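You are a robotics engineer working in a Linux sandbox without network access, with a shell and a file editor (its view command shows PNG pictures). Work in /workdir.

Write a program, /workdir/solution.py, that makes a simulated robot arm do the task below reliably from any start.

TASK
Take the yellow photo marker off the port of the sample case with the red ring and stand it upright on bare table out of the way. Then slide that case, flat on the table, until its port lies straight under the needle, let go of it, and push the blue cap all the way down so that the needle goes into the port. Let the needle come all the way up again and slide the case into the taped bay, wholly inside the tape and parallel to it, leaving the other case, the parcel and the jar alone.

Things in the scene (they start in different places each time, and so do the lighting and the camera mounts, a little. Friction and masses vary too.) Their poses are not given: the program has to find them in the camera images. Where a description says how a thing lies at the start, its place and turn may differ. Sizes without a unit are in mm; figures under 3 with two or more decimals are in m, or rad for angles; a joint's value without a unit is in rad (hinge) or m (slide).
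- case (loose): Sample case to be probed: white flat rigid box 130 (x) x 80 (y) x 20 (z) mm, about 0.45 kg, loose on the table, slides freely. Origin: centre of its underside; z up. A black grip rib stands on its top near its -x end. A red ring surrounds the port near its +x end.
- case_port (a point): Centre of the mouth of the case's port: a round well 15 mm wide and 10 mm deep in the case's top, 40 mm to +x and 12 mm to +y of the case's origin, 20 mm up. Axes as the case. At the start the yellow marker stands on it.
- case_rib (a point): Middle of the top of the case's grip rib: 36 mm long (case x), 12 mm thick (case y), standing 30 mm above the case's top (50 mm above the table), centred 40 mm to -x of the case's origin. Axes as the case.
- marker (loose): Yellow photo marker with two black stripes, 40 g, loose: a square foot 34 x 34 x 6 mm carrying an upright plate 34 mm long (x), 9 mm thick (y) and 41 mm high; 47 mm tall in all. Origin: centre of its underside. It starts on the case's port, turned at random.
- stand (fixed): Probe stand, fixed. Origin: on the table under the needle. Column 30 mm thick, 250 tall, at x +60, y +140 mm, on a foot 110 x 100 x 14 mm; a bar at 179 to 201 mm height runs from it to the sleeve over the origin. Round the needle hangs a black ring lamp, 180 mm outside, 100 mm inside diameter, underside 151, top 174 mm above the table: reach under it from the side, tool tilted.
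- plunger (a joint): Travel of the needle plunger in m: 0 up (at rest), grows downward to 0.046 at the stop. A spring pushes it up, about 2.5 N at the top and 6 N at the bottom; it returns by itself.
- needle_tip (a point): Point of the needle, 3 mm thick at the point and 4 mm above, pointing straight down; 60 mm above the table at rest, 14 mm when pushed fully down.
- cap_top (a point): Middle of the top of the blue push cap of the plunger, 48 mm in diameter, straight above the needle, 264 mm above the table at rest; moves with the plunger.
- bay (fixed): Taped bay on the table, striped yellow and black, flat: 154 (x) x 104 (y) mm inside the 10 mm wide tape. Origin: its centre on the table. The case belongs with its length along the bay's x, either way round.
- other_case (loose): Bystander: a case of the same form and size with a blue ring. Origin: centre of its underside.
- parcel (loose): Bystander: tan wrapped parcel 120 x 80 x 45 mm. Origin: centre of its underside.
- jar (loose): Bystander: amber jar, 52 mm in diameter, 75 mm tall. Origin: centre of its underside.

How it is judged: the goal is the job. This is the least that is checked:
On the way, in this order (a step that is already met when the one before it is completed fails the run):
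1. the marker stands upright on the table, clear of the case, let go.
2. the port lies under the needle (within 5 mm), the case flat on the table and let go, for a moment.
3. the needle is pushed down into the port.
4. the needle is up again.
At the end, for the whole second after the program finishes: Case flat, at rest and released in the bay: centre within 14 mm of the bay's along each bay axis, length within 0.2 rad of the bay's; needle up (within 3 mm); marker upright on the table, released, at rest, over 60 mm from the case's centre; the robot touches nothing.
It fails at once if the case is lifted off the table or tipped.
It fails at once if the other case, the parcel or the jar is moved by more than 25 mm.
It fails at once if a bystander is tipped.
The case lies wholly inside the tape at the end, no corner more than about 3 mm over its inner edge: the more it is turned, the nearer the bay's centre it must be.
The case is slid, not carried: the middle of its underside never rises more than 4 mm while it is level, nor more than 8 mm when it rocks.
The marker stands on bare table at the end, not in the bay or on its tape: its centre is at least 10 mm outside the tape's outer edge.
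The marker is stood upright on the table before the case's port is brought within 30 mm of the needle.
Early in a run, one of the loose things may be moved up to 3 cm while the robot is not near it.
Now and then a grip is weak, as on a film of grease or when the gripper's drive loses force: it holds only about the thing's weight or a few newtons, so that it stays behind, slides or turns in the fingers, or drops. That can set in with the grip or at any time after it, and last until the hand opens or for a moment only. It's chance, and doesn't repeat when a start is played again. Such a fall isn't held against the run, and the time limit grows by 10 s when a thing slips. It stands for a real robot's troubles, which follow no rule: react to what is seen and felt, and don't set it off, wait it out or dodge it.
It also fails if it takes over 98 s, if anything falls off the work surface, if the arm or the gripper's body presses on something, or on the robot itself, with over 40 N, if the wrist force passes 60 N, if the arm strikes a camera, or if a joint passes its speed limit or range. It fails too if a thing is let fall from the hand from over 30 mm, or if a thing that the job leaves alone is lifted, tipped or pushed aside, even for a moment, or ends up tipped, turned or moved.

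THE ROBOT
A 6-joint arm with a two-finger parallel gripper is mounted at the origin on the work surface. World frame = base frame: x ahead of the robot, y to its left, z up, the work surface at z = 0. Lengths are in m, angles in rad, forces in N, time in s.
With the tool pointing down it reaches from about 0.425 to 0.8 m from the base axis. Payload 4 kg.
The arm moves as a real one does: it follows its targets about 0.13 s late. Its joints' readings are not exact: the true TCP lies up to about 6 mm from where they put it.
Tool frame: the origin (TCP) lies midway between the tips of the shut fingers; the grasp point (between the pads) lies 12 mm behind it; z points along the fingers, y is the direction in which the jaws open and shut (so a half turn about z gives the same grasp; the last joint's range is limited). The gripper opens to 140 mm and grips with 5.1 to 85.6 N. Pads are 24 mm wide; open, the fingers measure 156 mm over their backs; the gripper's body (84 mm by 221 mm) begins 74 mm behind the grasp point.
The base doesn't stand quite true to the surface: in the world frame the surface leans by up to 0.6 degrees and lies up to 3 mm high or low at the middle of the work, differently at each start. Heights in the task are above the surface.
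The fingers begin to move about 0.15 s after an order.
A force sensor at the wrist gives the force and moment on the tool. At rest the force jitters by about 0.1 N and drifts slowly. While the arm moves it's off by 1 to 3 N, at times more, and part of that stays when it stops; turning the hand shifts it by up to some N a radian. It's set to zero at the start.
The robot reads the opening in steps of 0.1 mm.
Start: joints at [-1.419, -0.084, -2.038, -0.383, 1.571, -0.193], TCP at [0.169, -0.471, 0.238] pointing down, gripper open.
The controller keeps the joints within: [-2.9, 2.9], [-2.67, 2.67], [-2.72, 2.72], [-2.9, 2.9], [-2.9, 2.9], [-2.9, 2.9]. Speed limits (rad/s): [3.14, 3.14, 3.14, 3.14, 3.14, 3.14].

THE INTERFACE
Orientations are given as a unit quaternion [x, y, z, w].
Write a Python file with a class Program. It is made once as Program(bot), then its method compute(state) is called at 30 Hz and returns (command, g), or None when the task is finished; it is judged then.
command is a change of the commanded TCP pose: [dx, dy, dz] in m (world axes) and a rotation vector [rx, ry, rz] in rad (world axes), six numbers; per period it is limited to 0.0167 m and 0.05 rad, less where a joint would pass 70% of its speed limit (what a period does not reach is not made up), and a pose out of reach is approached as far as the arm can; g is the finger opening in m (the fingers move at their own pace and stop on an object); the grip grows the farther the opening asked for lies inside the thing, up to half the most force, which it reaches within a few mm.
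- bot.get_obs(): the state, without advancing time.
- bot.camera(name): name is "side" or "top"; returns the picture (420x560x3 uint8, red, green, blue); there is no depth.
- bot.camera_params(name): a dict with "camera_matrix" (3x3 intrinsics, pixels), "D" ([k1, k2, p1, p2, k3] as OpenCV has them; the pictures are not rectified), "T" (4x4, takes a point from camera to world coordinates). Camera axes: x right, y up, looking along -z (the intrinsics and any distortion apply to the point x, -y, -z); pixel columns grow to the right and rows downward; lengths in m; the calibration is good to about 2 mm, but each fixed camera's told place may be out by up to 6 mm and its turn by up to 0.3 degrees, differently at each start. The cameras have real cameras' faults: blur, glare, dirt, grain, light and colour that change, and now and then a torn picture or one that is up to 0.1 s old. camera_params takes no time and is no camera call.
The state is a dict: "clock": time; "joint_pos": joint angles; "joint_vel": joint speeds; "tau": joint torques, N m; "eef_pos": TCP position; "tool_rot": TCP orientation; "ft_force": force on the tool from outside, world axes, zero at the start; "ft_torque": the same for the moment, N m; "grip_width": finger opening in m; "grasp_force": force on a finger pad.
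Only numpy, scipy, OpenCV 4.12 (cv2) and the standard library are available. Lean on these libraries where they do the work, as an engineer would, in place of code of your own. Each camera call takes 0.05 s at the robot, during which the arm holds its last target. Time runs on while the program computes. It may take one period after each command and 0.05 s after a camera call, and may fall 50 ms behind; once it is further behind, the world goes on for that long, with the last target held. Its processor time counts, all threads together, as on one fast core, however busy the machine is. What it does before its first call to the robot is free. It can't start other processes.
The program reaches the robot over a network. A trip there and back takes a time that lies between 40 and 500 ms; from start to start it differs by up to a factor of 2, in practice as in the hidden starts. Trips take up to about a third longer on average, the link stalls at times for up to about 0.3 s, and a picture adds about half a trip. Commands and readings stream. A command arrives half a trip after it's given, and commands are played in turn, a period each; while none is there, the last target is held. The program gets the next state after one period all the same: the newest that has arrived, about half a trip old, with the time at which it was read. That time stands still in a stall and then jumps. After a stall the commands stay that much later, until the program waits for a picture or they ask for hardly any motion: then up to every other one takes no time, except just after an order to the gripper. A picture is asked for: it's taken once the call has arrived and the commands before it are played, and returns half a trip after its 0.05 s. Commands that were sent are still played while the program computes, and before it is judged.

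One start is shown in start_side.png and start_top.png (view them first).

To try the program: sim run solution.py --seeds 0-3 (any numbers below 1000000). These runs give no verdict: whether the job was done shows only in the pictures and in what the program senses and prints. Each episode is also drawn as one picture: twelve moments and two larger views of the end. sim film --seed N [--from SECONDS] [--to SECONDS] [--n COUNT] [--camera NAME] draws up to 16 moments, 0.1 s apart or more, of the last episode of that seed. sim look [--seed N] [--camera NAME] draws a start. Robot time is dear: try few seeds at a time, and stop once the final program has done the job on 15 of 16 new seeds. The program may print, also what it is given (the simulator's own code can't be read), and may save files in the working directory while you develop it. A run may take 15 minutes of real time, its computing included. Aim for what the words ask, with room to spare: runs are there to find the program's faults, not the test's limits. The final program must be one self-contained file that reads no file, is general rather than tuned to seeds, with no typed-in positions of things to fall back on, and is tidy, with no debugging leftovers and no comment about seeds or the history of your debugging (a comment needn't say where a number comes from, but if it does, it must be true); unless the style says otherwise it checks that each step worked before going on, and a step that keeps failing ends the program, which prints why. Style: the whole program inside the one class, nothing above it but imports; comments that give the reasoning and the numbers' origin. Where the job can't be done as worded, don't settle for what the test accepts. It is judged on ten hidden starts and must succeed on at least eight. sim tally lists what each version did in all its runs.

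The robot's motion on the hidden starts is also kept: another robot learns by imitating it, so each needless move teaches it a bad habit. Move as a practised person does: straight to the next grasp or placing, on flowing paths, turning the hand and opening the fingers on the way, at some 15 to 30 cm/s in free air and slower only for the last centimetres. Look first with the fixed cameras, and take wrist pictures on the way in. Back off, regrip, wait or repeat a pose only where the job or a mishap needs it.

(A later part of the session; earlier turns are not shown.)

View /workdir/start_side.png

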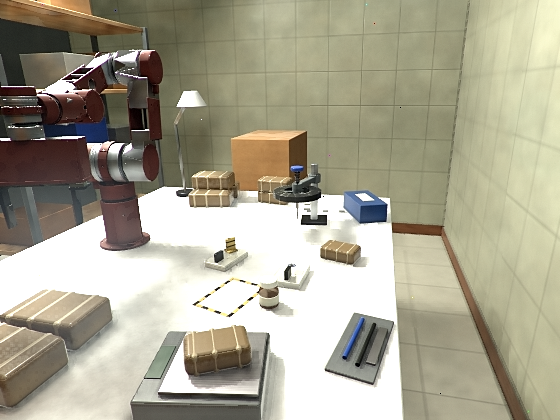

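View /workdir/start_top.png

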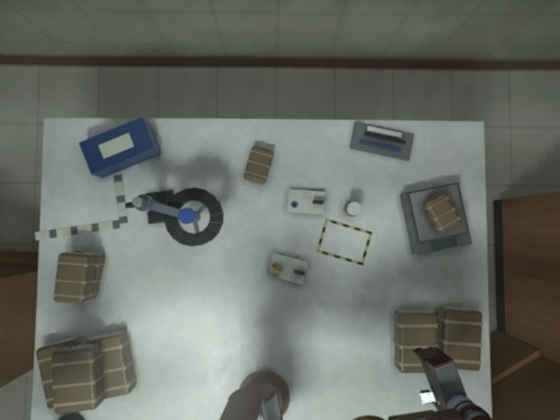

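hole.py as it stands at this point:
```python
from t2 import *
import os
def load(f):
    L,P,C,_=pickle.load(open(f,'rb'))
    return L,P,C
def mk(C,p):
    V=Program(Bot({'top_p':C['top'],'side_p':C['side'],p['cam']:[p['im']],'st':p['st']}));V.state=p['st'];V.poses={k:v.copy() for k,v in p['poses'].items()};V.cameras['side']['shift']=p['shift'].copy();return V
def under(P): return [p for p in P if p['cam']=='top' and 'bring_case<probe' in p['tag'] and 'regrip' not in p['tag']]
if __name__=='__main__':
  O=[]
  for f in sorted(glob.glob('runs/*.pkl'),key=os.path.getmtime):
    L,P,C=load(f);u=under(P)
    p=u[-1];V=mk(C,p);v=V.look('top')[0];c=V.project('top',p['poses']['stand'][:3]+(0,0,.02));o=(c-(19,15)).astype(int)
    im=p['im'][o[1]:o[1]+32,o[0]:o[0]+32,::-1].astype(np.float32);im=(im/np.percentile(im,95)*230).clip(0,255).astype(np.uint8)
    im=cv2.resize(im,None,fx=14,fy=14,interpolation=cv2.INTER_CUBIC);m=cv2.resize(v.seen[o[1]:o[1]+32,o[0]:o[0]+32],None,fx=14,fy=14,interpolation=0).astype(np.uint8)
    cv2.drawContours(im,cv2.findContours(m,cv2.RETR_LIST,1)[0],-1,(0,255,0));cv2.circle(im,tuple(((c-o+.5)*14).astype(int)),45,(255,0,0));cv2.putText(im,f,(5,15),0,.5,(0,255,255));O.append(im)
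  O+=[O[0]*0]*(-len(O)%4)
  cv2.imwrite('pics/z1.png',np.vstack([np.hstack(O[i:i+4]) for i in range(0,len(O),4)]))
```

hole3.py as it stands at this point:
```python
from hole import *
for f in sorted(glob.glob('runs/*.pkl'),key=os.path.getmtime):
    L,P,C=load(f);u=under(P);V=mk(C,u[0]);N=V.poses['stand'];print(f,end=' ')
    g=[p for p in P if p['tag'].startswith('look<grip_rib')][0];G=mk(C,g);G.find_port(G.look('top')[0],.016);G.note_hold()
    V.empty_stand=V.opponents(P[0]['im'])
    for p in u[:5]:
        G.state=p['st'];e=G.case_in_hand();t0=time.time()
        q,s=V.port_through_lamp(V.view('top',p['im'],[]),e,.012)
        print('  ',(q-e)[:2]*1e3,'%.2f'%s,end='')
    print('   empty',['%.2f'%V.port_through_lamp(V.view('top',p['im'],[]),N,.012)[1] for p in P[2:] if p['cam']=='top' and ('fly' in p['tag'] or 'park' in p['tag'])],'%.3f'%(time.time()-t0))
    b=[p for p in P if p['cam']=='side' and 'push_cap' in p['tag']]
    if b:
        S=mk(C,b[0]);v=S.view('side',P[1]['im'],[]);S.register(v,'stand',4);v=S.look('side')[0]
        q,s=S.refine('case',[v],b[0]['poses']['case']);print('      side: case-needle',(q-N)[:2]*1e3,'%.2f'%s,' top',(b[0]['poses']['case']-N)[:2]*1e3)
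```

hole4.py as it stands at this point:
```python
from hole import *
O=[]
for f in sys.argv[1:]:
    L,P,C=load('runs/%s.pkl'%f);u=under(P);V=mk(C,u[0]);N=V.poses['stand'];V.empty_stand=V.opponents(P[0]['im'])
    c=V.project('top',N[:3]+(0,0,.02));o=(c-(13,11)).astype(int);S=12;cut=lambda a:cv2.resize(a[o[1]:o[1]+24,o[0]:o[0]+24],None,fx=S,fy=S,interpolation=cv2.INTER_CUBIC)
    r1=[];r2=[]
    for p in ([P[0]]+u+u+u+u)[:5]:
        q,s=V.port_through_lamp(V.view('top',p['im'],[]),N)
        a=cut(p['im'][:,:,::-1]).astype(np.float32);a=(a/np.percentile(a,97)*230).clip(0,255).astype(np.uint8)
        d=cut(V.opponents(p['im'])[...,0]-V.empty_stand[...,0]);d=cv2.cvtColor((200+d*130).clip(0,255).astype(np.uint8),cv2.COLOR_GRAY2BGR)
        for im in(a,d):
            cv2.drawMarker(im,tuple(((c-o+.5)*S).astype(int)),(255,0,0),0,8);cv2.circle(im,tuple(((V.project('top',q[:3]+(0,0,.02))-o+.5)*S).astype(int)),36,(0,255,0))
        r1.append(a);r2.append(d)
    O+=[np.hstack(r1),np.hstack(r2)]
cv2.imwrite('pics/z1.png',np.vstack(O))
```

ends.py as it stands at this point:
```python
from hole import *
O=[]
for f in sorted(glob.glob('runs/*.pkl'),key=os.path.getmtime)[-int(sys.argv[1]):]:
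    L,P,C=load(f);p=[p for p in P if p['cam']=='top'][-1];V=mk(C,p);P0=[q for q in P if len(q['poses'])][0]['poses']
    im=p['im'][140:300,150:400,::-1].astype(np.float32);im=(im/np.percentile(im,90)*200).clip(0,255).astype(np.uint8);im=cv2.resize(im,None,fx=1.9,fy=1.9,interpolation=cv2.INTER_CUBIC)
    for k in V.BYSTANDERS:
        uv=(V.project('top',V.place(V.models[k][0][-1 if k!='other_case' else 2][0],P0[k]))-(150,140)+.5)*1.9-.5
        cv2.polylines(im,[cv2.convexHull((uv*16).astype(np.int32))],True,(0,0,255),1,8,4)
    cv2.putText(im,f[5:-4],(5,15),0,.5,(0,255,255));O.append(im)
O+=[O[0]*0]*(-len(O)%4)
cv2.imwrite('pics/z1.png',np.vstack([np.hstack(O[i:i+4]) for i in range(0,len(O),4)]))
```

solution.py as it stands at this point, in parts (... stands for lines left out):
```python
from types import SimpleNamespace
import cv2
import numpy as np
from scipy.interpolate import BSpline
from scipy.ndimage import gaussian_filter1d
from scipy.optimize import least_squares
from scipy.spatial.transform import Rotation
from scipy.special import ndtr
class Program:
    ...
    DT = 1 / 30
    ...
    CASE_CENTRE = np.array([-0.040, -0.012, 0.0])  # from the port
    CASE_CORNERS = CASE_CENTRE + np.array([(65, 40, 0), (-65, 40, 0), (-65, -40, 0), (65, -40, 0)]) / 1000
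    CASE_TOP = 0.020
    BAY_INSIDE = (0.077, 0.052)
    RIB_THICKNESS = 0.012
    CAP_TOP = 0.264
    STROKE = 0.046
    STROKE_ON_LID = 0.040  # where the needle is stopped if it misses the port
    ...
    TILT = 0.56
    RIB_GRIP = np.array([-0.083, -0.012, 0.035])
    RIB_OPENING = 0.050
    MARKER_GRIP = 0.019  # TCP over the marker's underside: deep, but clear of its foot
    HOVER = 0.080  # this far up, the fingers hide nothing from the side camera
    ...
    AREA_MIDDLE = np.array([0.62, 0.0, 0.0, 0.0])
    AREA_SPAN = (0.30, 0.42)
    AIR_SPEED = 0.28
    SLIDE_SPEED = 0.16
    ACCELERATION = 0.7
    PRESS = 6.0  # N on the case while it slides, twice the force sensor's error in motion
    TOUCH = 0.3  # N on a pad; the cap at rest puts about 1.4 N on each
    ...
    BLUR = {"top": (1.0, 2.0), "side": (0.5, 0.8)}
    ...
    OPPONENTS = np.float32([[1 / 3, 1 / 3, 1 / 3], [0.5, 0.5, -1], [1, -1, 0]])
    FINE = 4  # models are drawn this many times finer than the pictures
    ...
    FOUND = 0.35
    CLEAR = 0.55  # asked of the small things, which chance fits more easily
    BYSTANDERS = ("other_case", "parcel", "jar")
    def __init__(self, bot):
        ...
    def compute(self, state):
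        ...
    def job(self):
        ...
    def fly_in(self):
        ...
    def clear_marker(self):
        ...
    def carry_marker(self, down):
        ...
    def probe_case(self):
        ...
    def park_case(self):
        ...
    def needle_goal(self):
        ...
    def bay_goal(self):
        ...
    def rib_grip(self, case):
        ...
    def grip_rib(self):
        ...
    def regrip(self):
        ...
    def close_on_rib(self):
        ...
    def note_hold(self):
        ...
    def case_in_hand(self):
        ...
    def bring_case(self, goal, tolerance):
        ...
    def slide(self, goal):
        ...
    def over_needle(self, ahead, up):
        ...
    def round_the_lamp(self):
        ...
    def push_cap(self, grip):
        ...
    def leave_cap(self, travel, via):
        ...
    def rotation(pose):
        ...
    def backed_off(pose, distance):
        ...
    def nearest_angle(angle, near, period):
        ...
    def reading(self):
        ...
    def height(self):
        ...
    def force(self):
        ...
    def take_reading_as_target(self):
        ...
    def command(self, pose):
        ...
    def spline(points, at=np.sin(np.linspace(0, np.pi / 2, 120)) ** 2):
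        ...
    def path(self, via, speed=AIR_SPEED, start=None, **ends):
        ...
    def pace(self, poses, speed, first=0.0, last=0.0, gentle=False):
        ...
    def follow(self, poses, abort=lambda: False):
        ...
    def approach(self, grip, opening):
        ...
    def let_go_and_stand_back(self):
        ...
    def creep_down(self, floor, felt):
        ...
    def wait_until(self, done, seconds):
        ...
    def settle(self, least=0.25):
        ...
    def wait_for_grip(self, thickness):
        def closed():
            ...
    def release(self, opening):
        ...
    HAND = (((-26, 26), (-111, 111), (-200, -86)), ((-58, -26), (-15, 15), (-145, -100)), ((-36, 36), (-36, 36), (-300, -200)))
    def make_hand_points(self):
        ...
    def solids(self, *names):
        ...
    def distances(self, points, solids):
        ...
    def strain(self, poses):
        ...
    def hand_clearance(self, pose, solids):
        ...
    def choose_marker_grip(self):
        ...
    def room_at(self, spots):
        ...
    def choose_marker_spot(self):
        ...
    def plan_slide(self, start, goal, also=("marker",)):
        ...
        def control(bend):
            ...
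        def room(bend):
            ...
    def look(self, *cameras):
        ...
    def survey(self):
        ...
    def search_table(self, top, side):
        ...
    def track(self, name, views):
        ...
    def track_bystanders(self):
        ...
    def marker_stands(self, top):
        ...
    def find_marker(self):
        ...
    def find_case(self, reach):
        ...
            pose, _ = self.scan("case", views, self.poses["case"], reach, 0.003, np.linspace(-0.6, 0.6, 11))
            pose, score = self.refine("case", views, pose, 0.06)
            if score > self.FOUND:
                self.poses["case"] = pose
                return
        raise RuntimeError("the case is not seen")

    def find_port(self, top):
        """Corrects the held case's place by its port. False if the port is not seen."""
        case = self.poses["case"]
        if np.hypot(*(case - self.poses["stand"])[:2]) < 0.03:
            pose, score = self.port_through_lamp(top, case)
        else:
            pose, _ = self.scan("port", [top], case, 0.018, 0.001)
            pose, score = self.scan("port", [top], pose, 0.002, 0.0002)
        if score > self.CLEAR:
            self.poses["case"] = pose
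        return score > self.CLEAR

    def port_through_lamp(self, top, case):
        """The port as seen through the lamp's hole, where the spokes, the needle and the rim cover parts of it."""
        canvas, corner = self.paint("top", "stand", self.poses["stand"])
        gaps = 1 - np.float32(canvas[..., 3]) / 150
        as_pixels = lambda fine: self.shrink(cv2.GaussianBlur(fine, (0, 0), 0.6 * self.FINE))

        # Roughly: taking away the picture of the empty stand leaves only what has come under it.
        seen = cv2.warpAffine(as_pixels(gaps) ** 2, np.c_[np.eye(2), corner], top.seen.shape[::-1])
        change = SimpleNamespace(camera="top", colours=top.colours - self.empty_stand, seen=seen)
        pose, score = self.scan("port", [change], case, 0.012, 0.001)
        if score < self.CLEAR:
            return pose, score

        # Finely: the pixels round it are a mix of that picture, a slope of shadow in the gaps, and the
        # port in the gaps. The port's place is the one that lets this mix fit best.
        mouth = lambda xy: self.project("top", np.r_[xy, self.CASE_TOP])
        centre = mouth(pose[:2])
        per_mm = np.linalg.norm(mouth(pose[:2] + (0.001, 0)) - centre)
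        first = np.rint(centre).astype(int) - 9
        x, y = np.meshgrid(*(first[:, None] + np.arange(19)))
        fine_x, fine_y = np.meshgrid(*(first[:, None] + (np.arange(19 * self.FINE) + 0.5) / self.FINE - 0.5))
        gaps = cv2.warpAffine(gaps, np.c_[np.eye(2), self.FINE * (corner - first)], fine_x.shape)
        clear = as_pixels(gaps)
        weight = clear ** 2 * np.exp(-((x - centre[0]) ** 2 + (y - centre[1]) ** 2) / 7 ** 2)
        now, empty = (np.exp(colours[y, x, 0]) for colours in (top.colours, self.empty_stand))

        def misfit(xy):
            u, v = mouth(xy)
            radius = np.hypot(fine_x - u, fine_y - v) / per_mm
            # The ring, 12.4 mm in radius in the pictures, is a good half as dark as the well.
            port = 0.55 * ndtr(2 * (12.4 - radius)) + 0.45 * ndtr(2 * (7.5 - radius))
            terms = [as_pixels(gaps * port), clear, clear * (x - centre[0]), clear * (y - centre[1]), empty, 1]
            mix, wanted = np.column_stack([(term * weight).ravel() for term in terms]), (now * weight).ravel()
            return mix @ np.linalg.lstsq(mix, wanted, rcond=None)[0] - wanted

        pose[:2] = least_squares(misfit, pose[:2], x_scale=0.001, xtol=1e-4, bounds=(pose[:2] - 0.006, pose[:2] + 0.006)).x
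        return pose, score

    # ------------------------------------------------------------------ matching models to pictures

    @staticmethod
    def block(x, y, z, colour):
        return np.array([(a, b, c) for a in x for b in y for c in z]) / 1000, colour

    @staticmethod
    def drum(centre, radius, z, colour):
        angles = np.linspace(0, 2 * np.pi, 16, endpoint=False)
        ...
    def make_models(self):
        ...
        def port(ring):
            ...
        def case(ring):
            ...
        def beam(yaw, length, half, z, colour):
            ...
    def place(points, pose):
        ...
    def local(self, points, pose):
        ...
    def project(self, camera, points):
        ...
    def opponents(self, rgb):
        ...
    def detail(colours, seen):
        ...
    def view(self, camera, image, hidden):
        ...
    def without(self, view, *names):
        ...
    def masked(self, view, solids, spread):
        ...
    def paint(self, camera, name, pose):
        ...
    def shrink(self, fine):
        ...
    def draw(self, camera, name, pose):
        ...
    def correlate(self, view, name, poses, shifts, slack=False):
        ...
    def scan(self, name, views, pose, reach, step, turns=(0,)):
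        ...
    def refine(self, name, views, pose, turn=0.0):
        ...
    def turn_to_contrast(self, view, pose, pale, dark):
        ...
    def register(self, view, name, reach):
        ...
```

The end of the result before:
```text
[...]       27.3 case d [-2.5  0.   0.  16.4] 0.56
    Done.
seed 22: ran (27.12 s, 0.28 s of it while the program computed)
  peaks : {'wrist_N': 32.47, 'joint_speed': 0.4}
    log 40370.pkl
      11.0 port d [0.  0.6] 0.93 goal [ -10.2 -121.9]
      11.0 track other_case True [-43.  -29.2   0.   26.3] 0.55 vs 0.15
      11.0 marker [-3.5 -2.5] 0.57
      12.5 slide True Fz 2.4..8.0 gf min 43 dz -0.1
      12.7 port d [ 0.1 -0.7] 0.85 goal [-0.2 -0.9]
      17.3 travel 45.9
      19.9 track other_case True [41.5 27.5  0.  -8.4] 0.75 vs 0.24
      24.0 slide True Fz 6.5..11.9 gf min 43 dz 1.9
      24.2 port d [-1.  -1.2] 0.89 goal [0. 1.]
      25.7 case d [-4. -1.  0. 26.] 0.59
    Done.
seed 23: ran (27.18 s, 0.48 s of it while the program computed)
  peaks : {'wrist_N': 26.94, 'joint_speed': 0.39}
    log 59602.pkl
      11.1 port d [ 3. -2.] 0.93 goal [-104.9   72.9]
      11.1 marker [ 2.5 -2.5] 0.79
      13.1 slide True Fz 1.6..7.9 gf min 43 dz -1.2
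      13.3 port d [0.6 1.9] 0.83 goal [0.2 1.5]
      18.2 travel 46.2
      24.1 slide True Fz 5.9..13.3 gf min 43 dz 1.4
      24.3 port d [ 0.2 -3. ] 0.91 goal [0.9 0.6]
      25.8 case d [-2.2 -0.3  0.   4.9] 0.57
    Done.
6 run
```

```bash
cd /workdir; sed -i 's/,N,\.012)/,N)/; s/N,.012/N/' hole4.py; sed -i 's/\[\]),N)\[/[]),N.copy())[/' hole4.py; python3 hole4.py 48222 18946; python3 - <<'E'
from hole import *
L,P,C=load('runs/40370.pkl');p=[p for p in P if p['tag'].startswith('look<grip_rib')][0];V=mk(C,p);v=V.look('top')[0]
im=p['im'][:,:,::-1].copy();im[...,1]=np.where(v.seen>0,im[...,1],im[...,1]//2+90)
a=cv2.imread('pics/z1.png');b=cv2.resize(im[150:310,170:410],(720,480),interpolation=cv2.INTER_CUBIC);c=cv2.resize(P[0]['im'][150:310,170:410,::-1],(720,480),interpolation=cv2.INTER_CUBIC)
cv2.imwrite('pics/z1.png',np.vstack([a,np.hstack([b,c])]))
E
```

View /workdir/pics/z1.png

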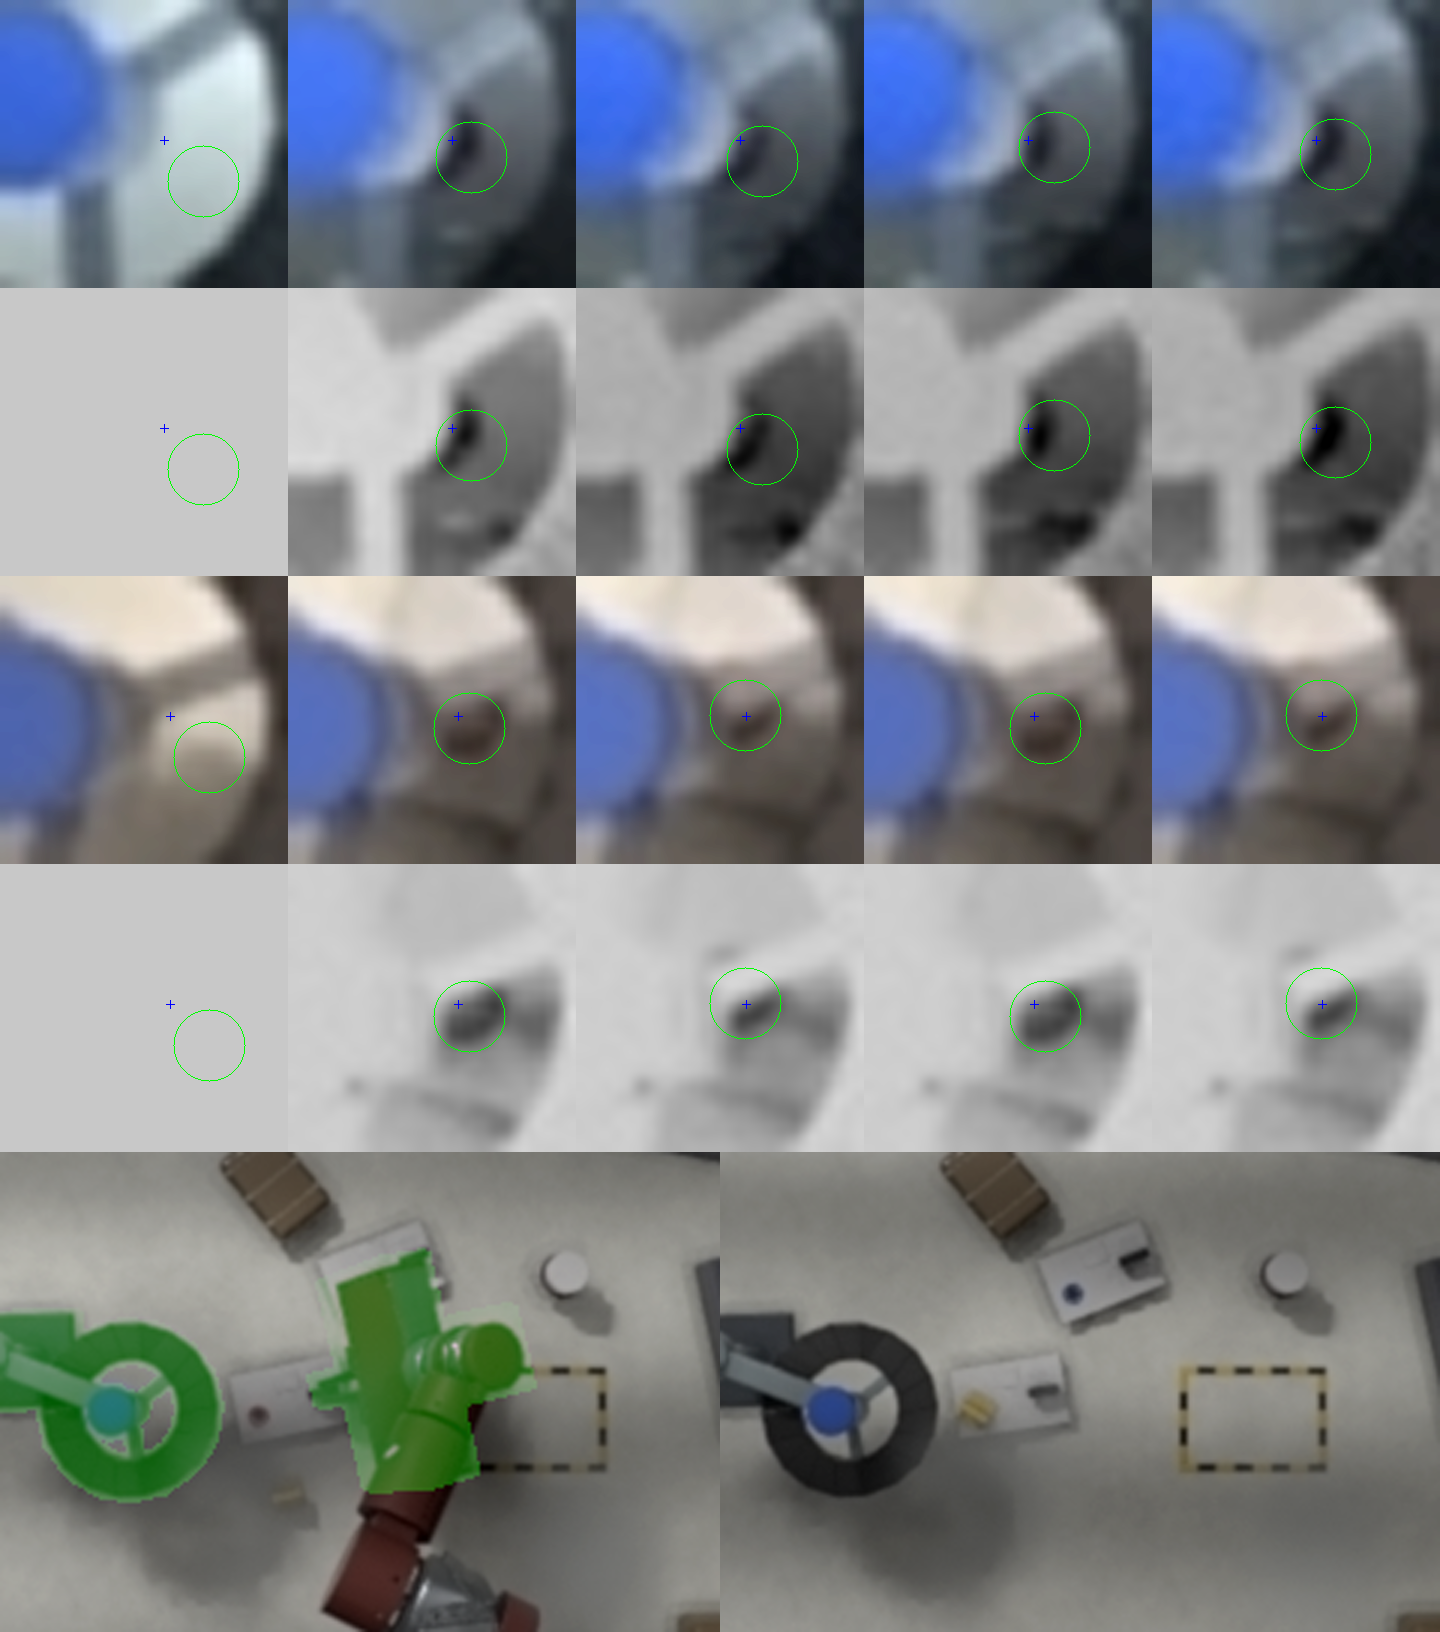

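```bash
cd /workdir; python3 - <<'E'
s=open('solution.py').read()
def sub(a,b,new):
    global s
    i=s.index(a);j=s.index(b,i);s=s[:i]+new+s[j:]
def rep(a,b):
    global s
    assert a in s,a
    s=s.replace(a,b)
sub('    def find_port','    # ------------------------------------------------------------------ matching','''    def find_port(self, top):
        """Corrects the held case's place by its port. False if the port is not seen."""
        pose = self.poses["case"]
        if np.hypot(*(pose - self.poses["stand"])[:2]) < 0.03:
            for _ in range(2):
                pose, seen = self.port_through_lamp(top, pose)
        else:
            pose, _ = self.scan("port", [top], pose, 0.018, 0.001)
            pose, score = self.scan("port", [top], pose, 0.002, 0.0002)
            seen = score > self.CLEAR
        if seen:
            self.poses["case"] = pose
        return seen

    def port_through_lamp(self, top, case):
        """Fits the port as it shows through the lamp's hole, where sleeve, spokes and rim may cover half of it.

        The pixels round it are a mix of the picture of the empty stand, a slope of shadow
        in the stand's gaps, and the port in those gaps. Returns the pose that lets this
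        mix fit best, and whether the port was really there.
        """
        mouth = lambda xy: self.project("top", np.r_[xy, self.CASE_TOP])
        centre = mouth(case[:2])
        per_mm = np.linalg.norm(mouth(case[:2] + (0.001, 0)) - centre)
        first = np.rint(centre).astype(int) - 9
        x, y = np.meshgrid(*(first[:, None] + np.arange(19)))
        fine_x, fine_y = np.meshgrid(*(first[:, None] + (np.arange(19 * self.FINE) + 0.5) / self.FINE - 0.5))
        canvas, corner = self.paint("top", "stand", self.poses["stand"])
        gaps = 1 - cv2.warpAffine(np.float32(canvas[..., 3]) / 150, np.c_[np.eye(2), self.FINE * (corner - first)], fine_x.shape)
        as_pixels = lambda fine: self.shrink(cv2.GaussianBlur(fine, (0, 0), 0.6 * self.FINE))
        clear = as_pixels(gaps)
        weight = clear ** 2 * np.exp(-((x - centre[0]) ** 2 + (y - centre[1]) ** 2) / 7 ** 2)
        now, empty = (np.exp(colours[y, x, 0]) for colours in (top.colours, self.empty_stand))
        background = [clear, clear * (x - centre[0]), clear * (y - centre[1]), empty, 1]

        def port(xy):
            u, v = mouth(xy)
            radius = np.hypot(fine_x - u, fine_y - v) / per_mm
            # The ring, 12.4 mm in radius in the pictures, is a good half as dark as the well.
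            return as_pixels(gaps * (0.55 * ndtr(2 * (12.4 - radius)) + 0.45 * ndtr(2 * (7.5 - radius))))

        def mix(terms):
            columns, wanted = np.column_stack([(term * weight).ravel() for term in terms]), (now * weight).ravel()
            amounts = np.linalg.lstsq(columns, wanted, rcond=None)[0]
            return columns @ amounts - wanted, amounts

        fit = least_squares(lambda xy: mix([port(xy), *background])[0], case[:2], x_scale=0.001, xtol=1e-4,
                            bounds=(case[:2] - 0.006, case[:2] + 0.006))
        darkness = -mix([port(fit.x), *background])[1][0] * weight.sum() / ((now * weight).sum() + 1e-9)
        explained = 1 - np.square(fit.fun).sum() / (np.square(mix(background)[0]).sum() + 1e-9)
        self.dbg = darkness, explained
        return np.r_[fit.x, case[2:]], darkness > 0.25 and explained > 0.4 and not fit.active_mask.any()

''')
open('solution.py','w').write(s)
E
cat > hole7.py <<'E'
from hole import *
pos=[];neg=[]
for f in glob.glob('runs/*.pkl')+glob.glob('old/*.pkl'):
    L,P,C=load(f);u=under(P);V=mk(C,u[0]);N=V.poses['stand'];V.empty_stand=V.opponents(P[0]['im']);o=''
    def fp(v,g):
        V.poses['case']=g.copy();r=V.find_port(v);return r,V.poses['case'],V.dbg
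    for p in u[:4]:
        v=V.view('top',p['im'],[]);e=p['poses']['case'];r,q,d=fp(v,e);pos.append(d)
        st=[fp(v,q+np.r_[a,b,0,0]) for a,b in((.007,0),(-.007,0),(0,.007),(0,-.007))]
        o+=' | %s %s d%.2f x%.2f st %s'%(r,(q-e)[:2]*1e3,*d,''.join('-' if not a[0] else '+' if np.abs(a[1]-q).max()<.001 else 'X' for a in st))
    for a in np.arange(8)*np.pi/4:
        for R in(.018,.028):
            g=N+R*np.r_[np.cos(a),np.sin(a),0,0];r,k,d=fp(v,g)
            if np.abs(k-q).max()>.004: neg.append((*d,r))
    print(f[-9:-4],o)
pos=np.array(pos);neg=np.array(neg);np.set_printoptions(precision=2);print(pos.min(0),np.percentile(pos,10,0),len(neg));print(neg[neg[:,2]>0]);print(neg[(neg[:,0]>.2)&(neg[:,1]>.3)])
E
python3 hole7.py
```

```text
40370  | True [ 0.  -0.7] d0.82 x0.93 st ++++
77696  | True [-0.6  3.8] d0.94 x0.94 st ++++ | True [-0.5 -0.2] d0.98 x0.93 st ++++ | True [ 0.1 -2. ] d0.93 x0.89 st ++++
48222  | True [ 1.4 -2.3] d0.42 x0.60 st ++++ | True [-1.3 -3.2] d0.26 x0.43 st -+-+ | True [ 2.4 -2.8] d0.32 x0.47 st ++++ | True [ 0.7 -2.5] d0.42 x0.61 st ++++
18946  | True [-3.5 -3.2] d0.50 x0.78 st ++++ | True [ 0.3 -0.3] d0.53 x0.82 st ++++
35253  | True [-0.2  0.6] d0.58 x0.95 st ++++
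59602  | True [0.7 1.7] d0.80 x0.87 st ++++
72605  | True [0.4 0.4] d0.52 x0.82 st ++++ | True [-0.3 -2. ] d0.46 x0.81 st ++++
98192  | True [0.2 1.9] d0.48 x0.92 st ++++ | True [-0.9 -0.5] d0.47 x0.92 st ++++ | True [-1.1 -0.4] d0.46 x0.91 st ++++
54748  | True [0.8 0.1] d0.40 x0.81 st ++++ | True [-0.5 -0.4] d0.42 x0.84 st ++++
85809  | True [-0.7  1.3] d0.75 x0.97 st ++++ | True [ 0.4 -1. ] d0.80 x0.97 st ++++
33667  | True [ 0.4 -1.4] d1.01 x0.74 st ++++ | True [0.8 3.2] d0.90 x0.79 st ++++ | True [-2.7 -3.4] d0.92 x0.72 st ++++ | True [-0.1  1.9] d1.05 x0.78 st ++++
49677  | True [-0.3 -2.4] d0.83 x0.92 st ++++ | True [-1.3 -0.6] d0.80 x0.90 st ++++
/9644  | True [-1.3 -0.5] d0.65 x0.90 st ++++ | True [-1.  -0.4] d0.65 x0.89 st ++++
23740  | True [0.2 0.5] d0.87 x0.88 st ++++ | True [-1.1  0.3] d0.94 x0.87 st ++++
82813  | True [-0.2 -7.5] d0.70 x0.83 st ++++ | True [0.2 1.1] d0.71 x0.87 st ++++
68197  | True [-1.4  0.2] d0.66 x0.90 st ++++
90041  | True [2.3 0.7] d0.76 x0.93 st ++++ | True [-1.9 -0.7] d0.78 x0.89 st ++++
25329  | True [ 1. -1.] d0.78 x0.90 st ++++ | True [1.1 2.7] d0.63 x0.82 st ++++ | True [0.6 0. ] d0.71 x0.85 st ++++
[0.26 0.43] [0.42 0.7 ] 288
[[0.45 0.77 1.  ]
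 [0.47 0.79 1.  ]]
[[0.61 0.7  0.  ]
 [0.83 0.75 0.  ]
 [0.89 0.91 0.  ]
 [0.64 0.65 0.  ]
 [0.37 0.34 0.  ]
 [0.76 0.85 0.  ]
 [0.52 0.58 0.  ]
 [1.06 0.83 0.  ]
 [0.28 0.32 0.  ]
 [0.44 0.6  0.  ]
 [0.3  0.44 0.  ]
 [0.57 0.68 0.  ]
 [0.21 0.33 0.  ]
 [0.21 0.44 0.  ]
 [0.54 0.75 0.  ]
 [0.23 0.41 0.  ]
 [0.55 0.92 0.  ]
 [0.62 0.73 0.  ]
 [0.75 0.89 0.  ]
 [0.73 0.76 0.  ]
 [0.74 0.89 0.  ]
 [0.45 0.77 1.  ]
 [0.46 0.76 0.  ]
 [0.51 0.77 0.  ]
 [0.61 0.41 0.  ]
 [0.47 0.79 1.  ]
 [0.49 0.91 0.  ]
 [0.41 0.48 0.  ]
 [0.44 0.8  0.  ]
 [0.82 0.94 0.  ]
 [0.71 0.78 0.  ]
 [0.67 0.73 0.  ]
 [0.31 0.49 0.  ]
 [0.7  0.61 0.  ]
 [1.06 0.59 0.  ]
 [0.6  0.6  0.  ]
 [0.84 0.84 0.  ]
 [0.78 0.91 0.  ]
 [0.6  0.67 0.  ]
 [0.83 0.87 0.  ]
 [0.55 0.63 0.  ]
 [0.53 0.66 0.  ]
 [0.78 0.78 0.  ]
 [4.52 0.36 0.  ]
 [0.59 0.68 0.  ]
 [0.73 0.69 0.  ]
 [0.57 0.63 0.  ]
 [0.57 0.51 0.  ]
 [0.72 0.74 0.  ]
 [0.49 0.51 0.  ]
 [0.74 0.83 0.  ]
 [0.68 0.84 0.  ]
 [0.54 0.65 0.  ]
 [0.74 0.83 0.  ]
 [0.77 0.72 0.  ]]
```

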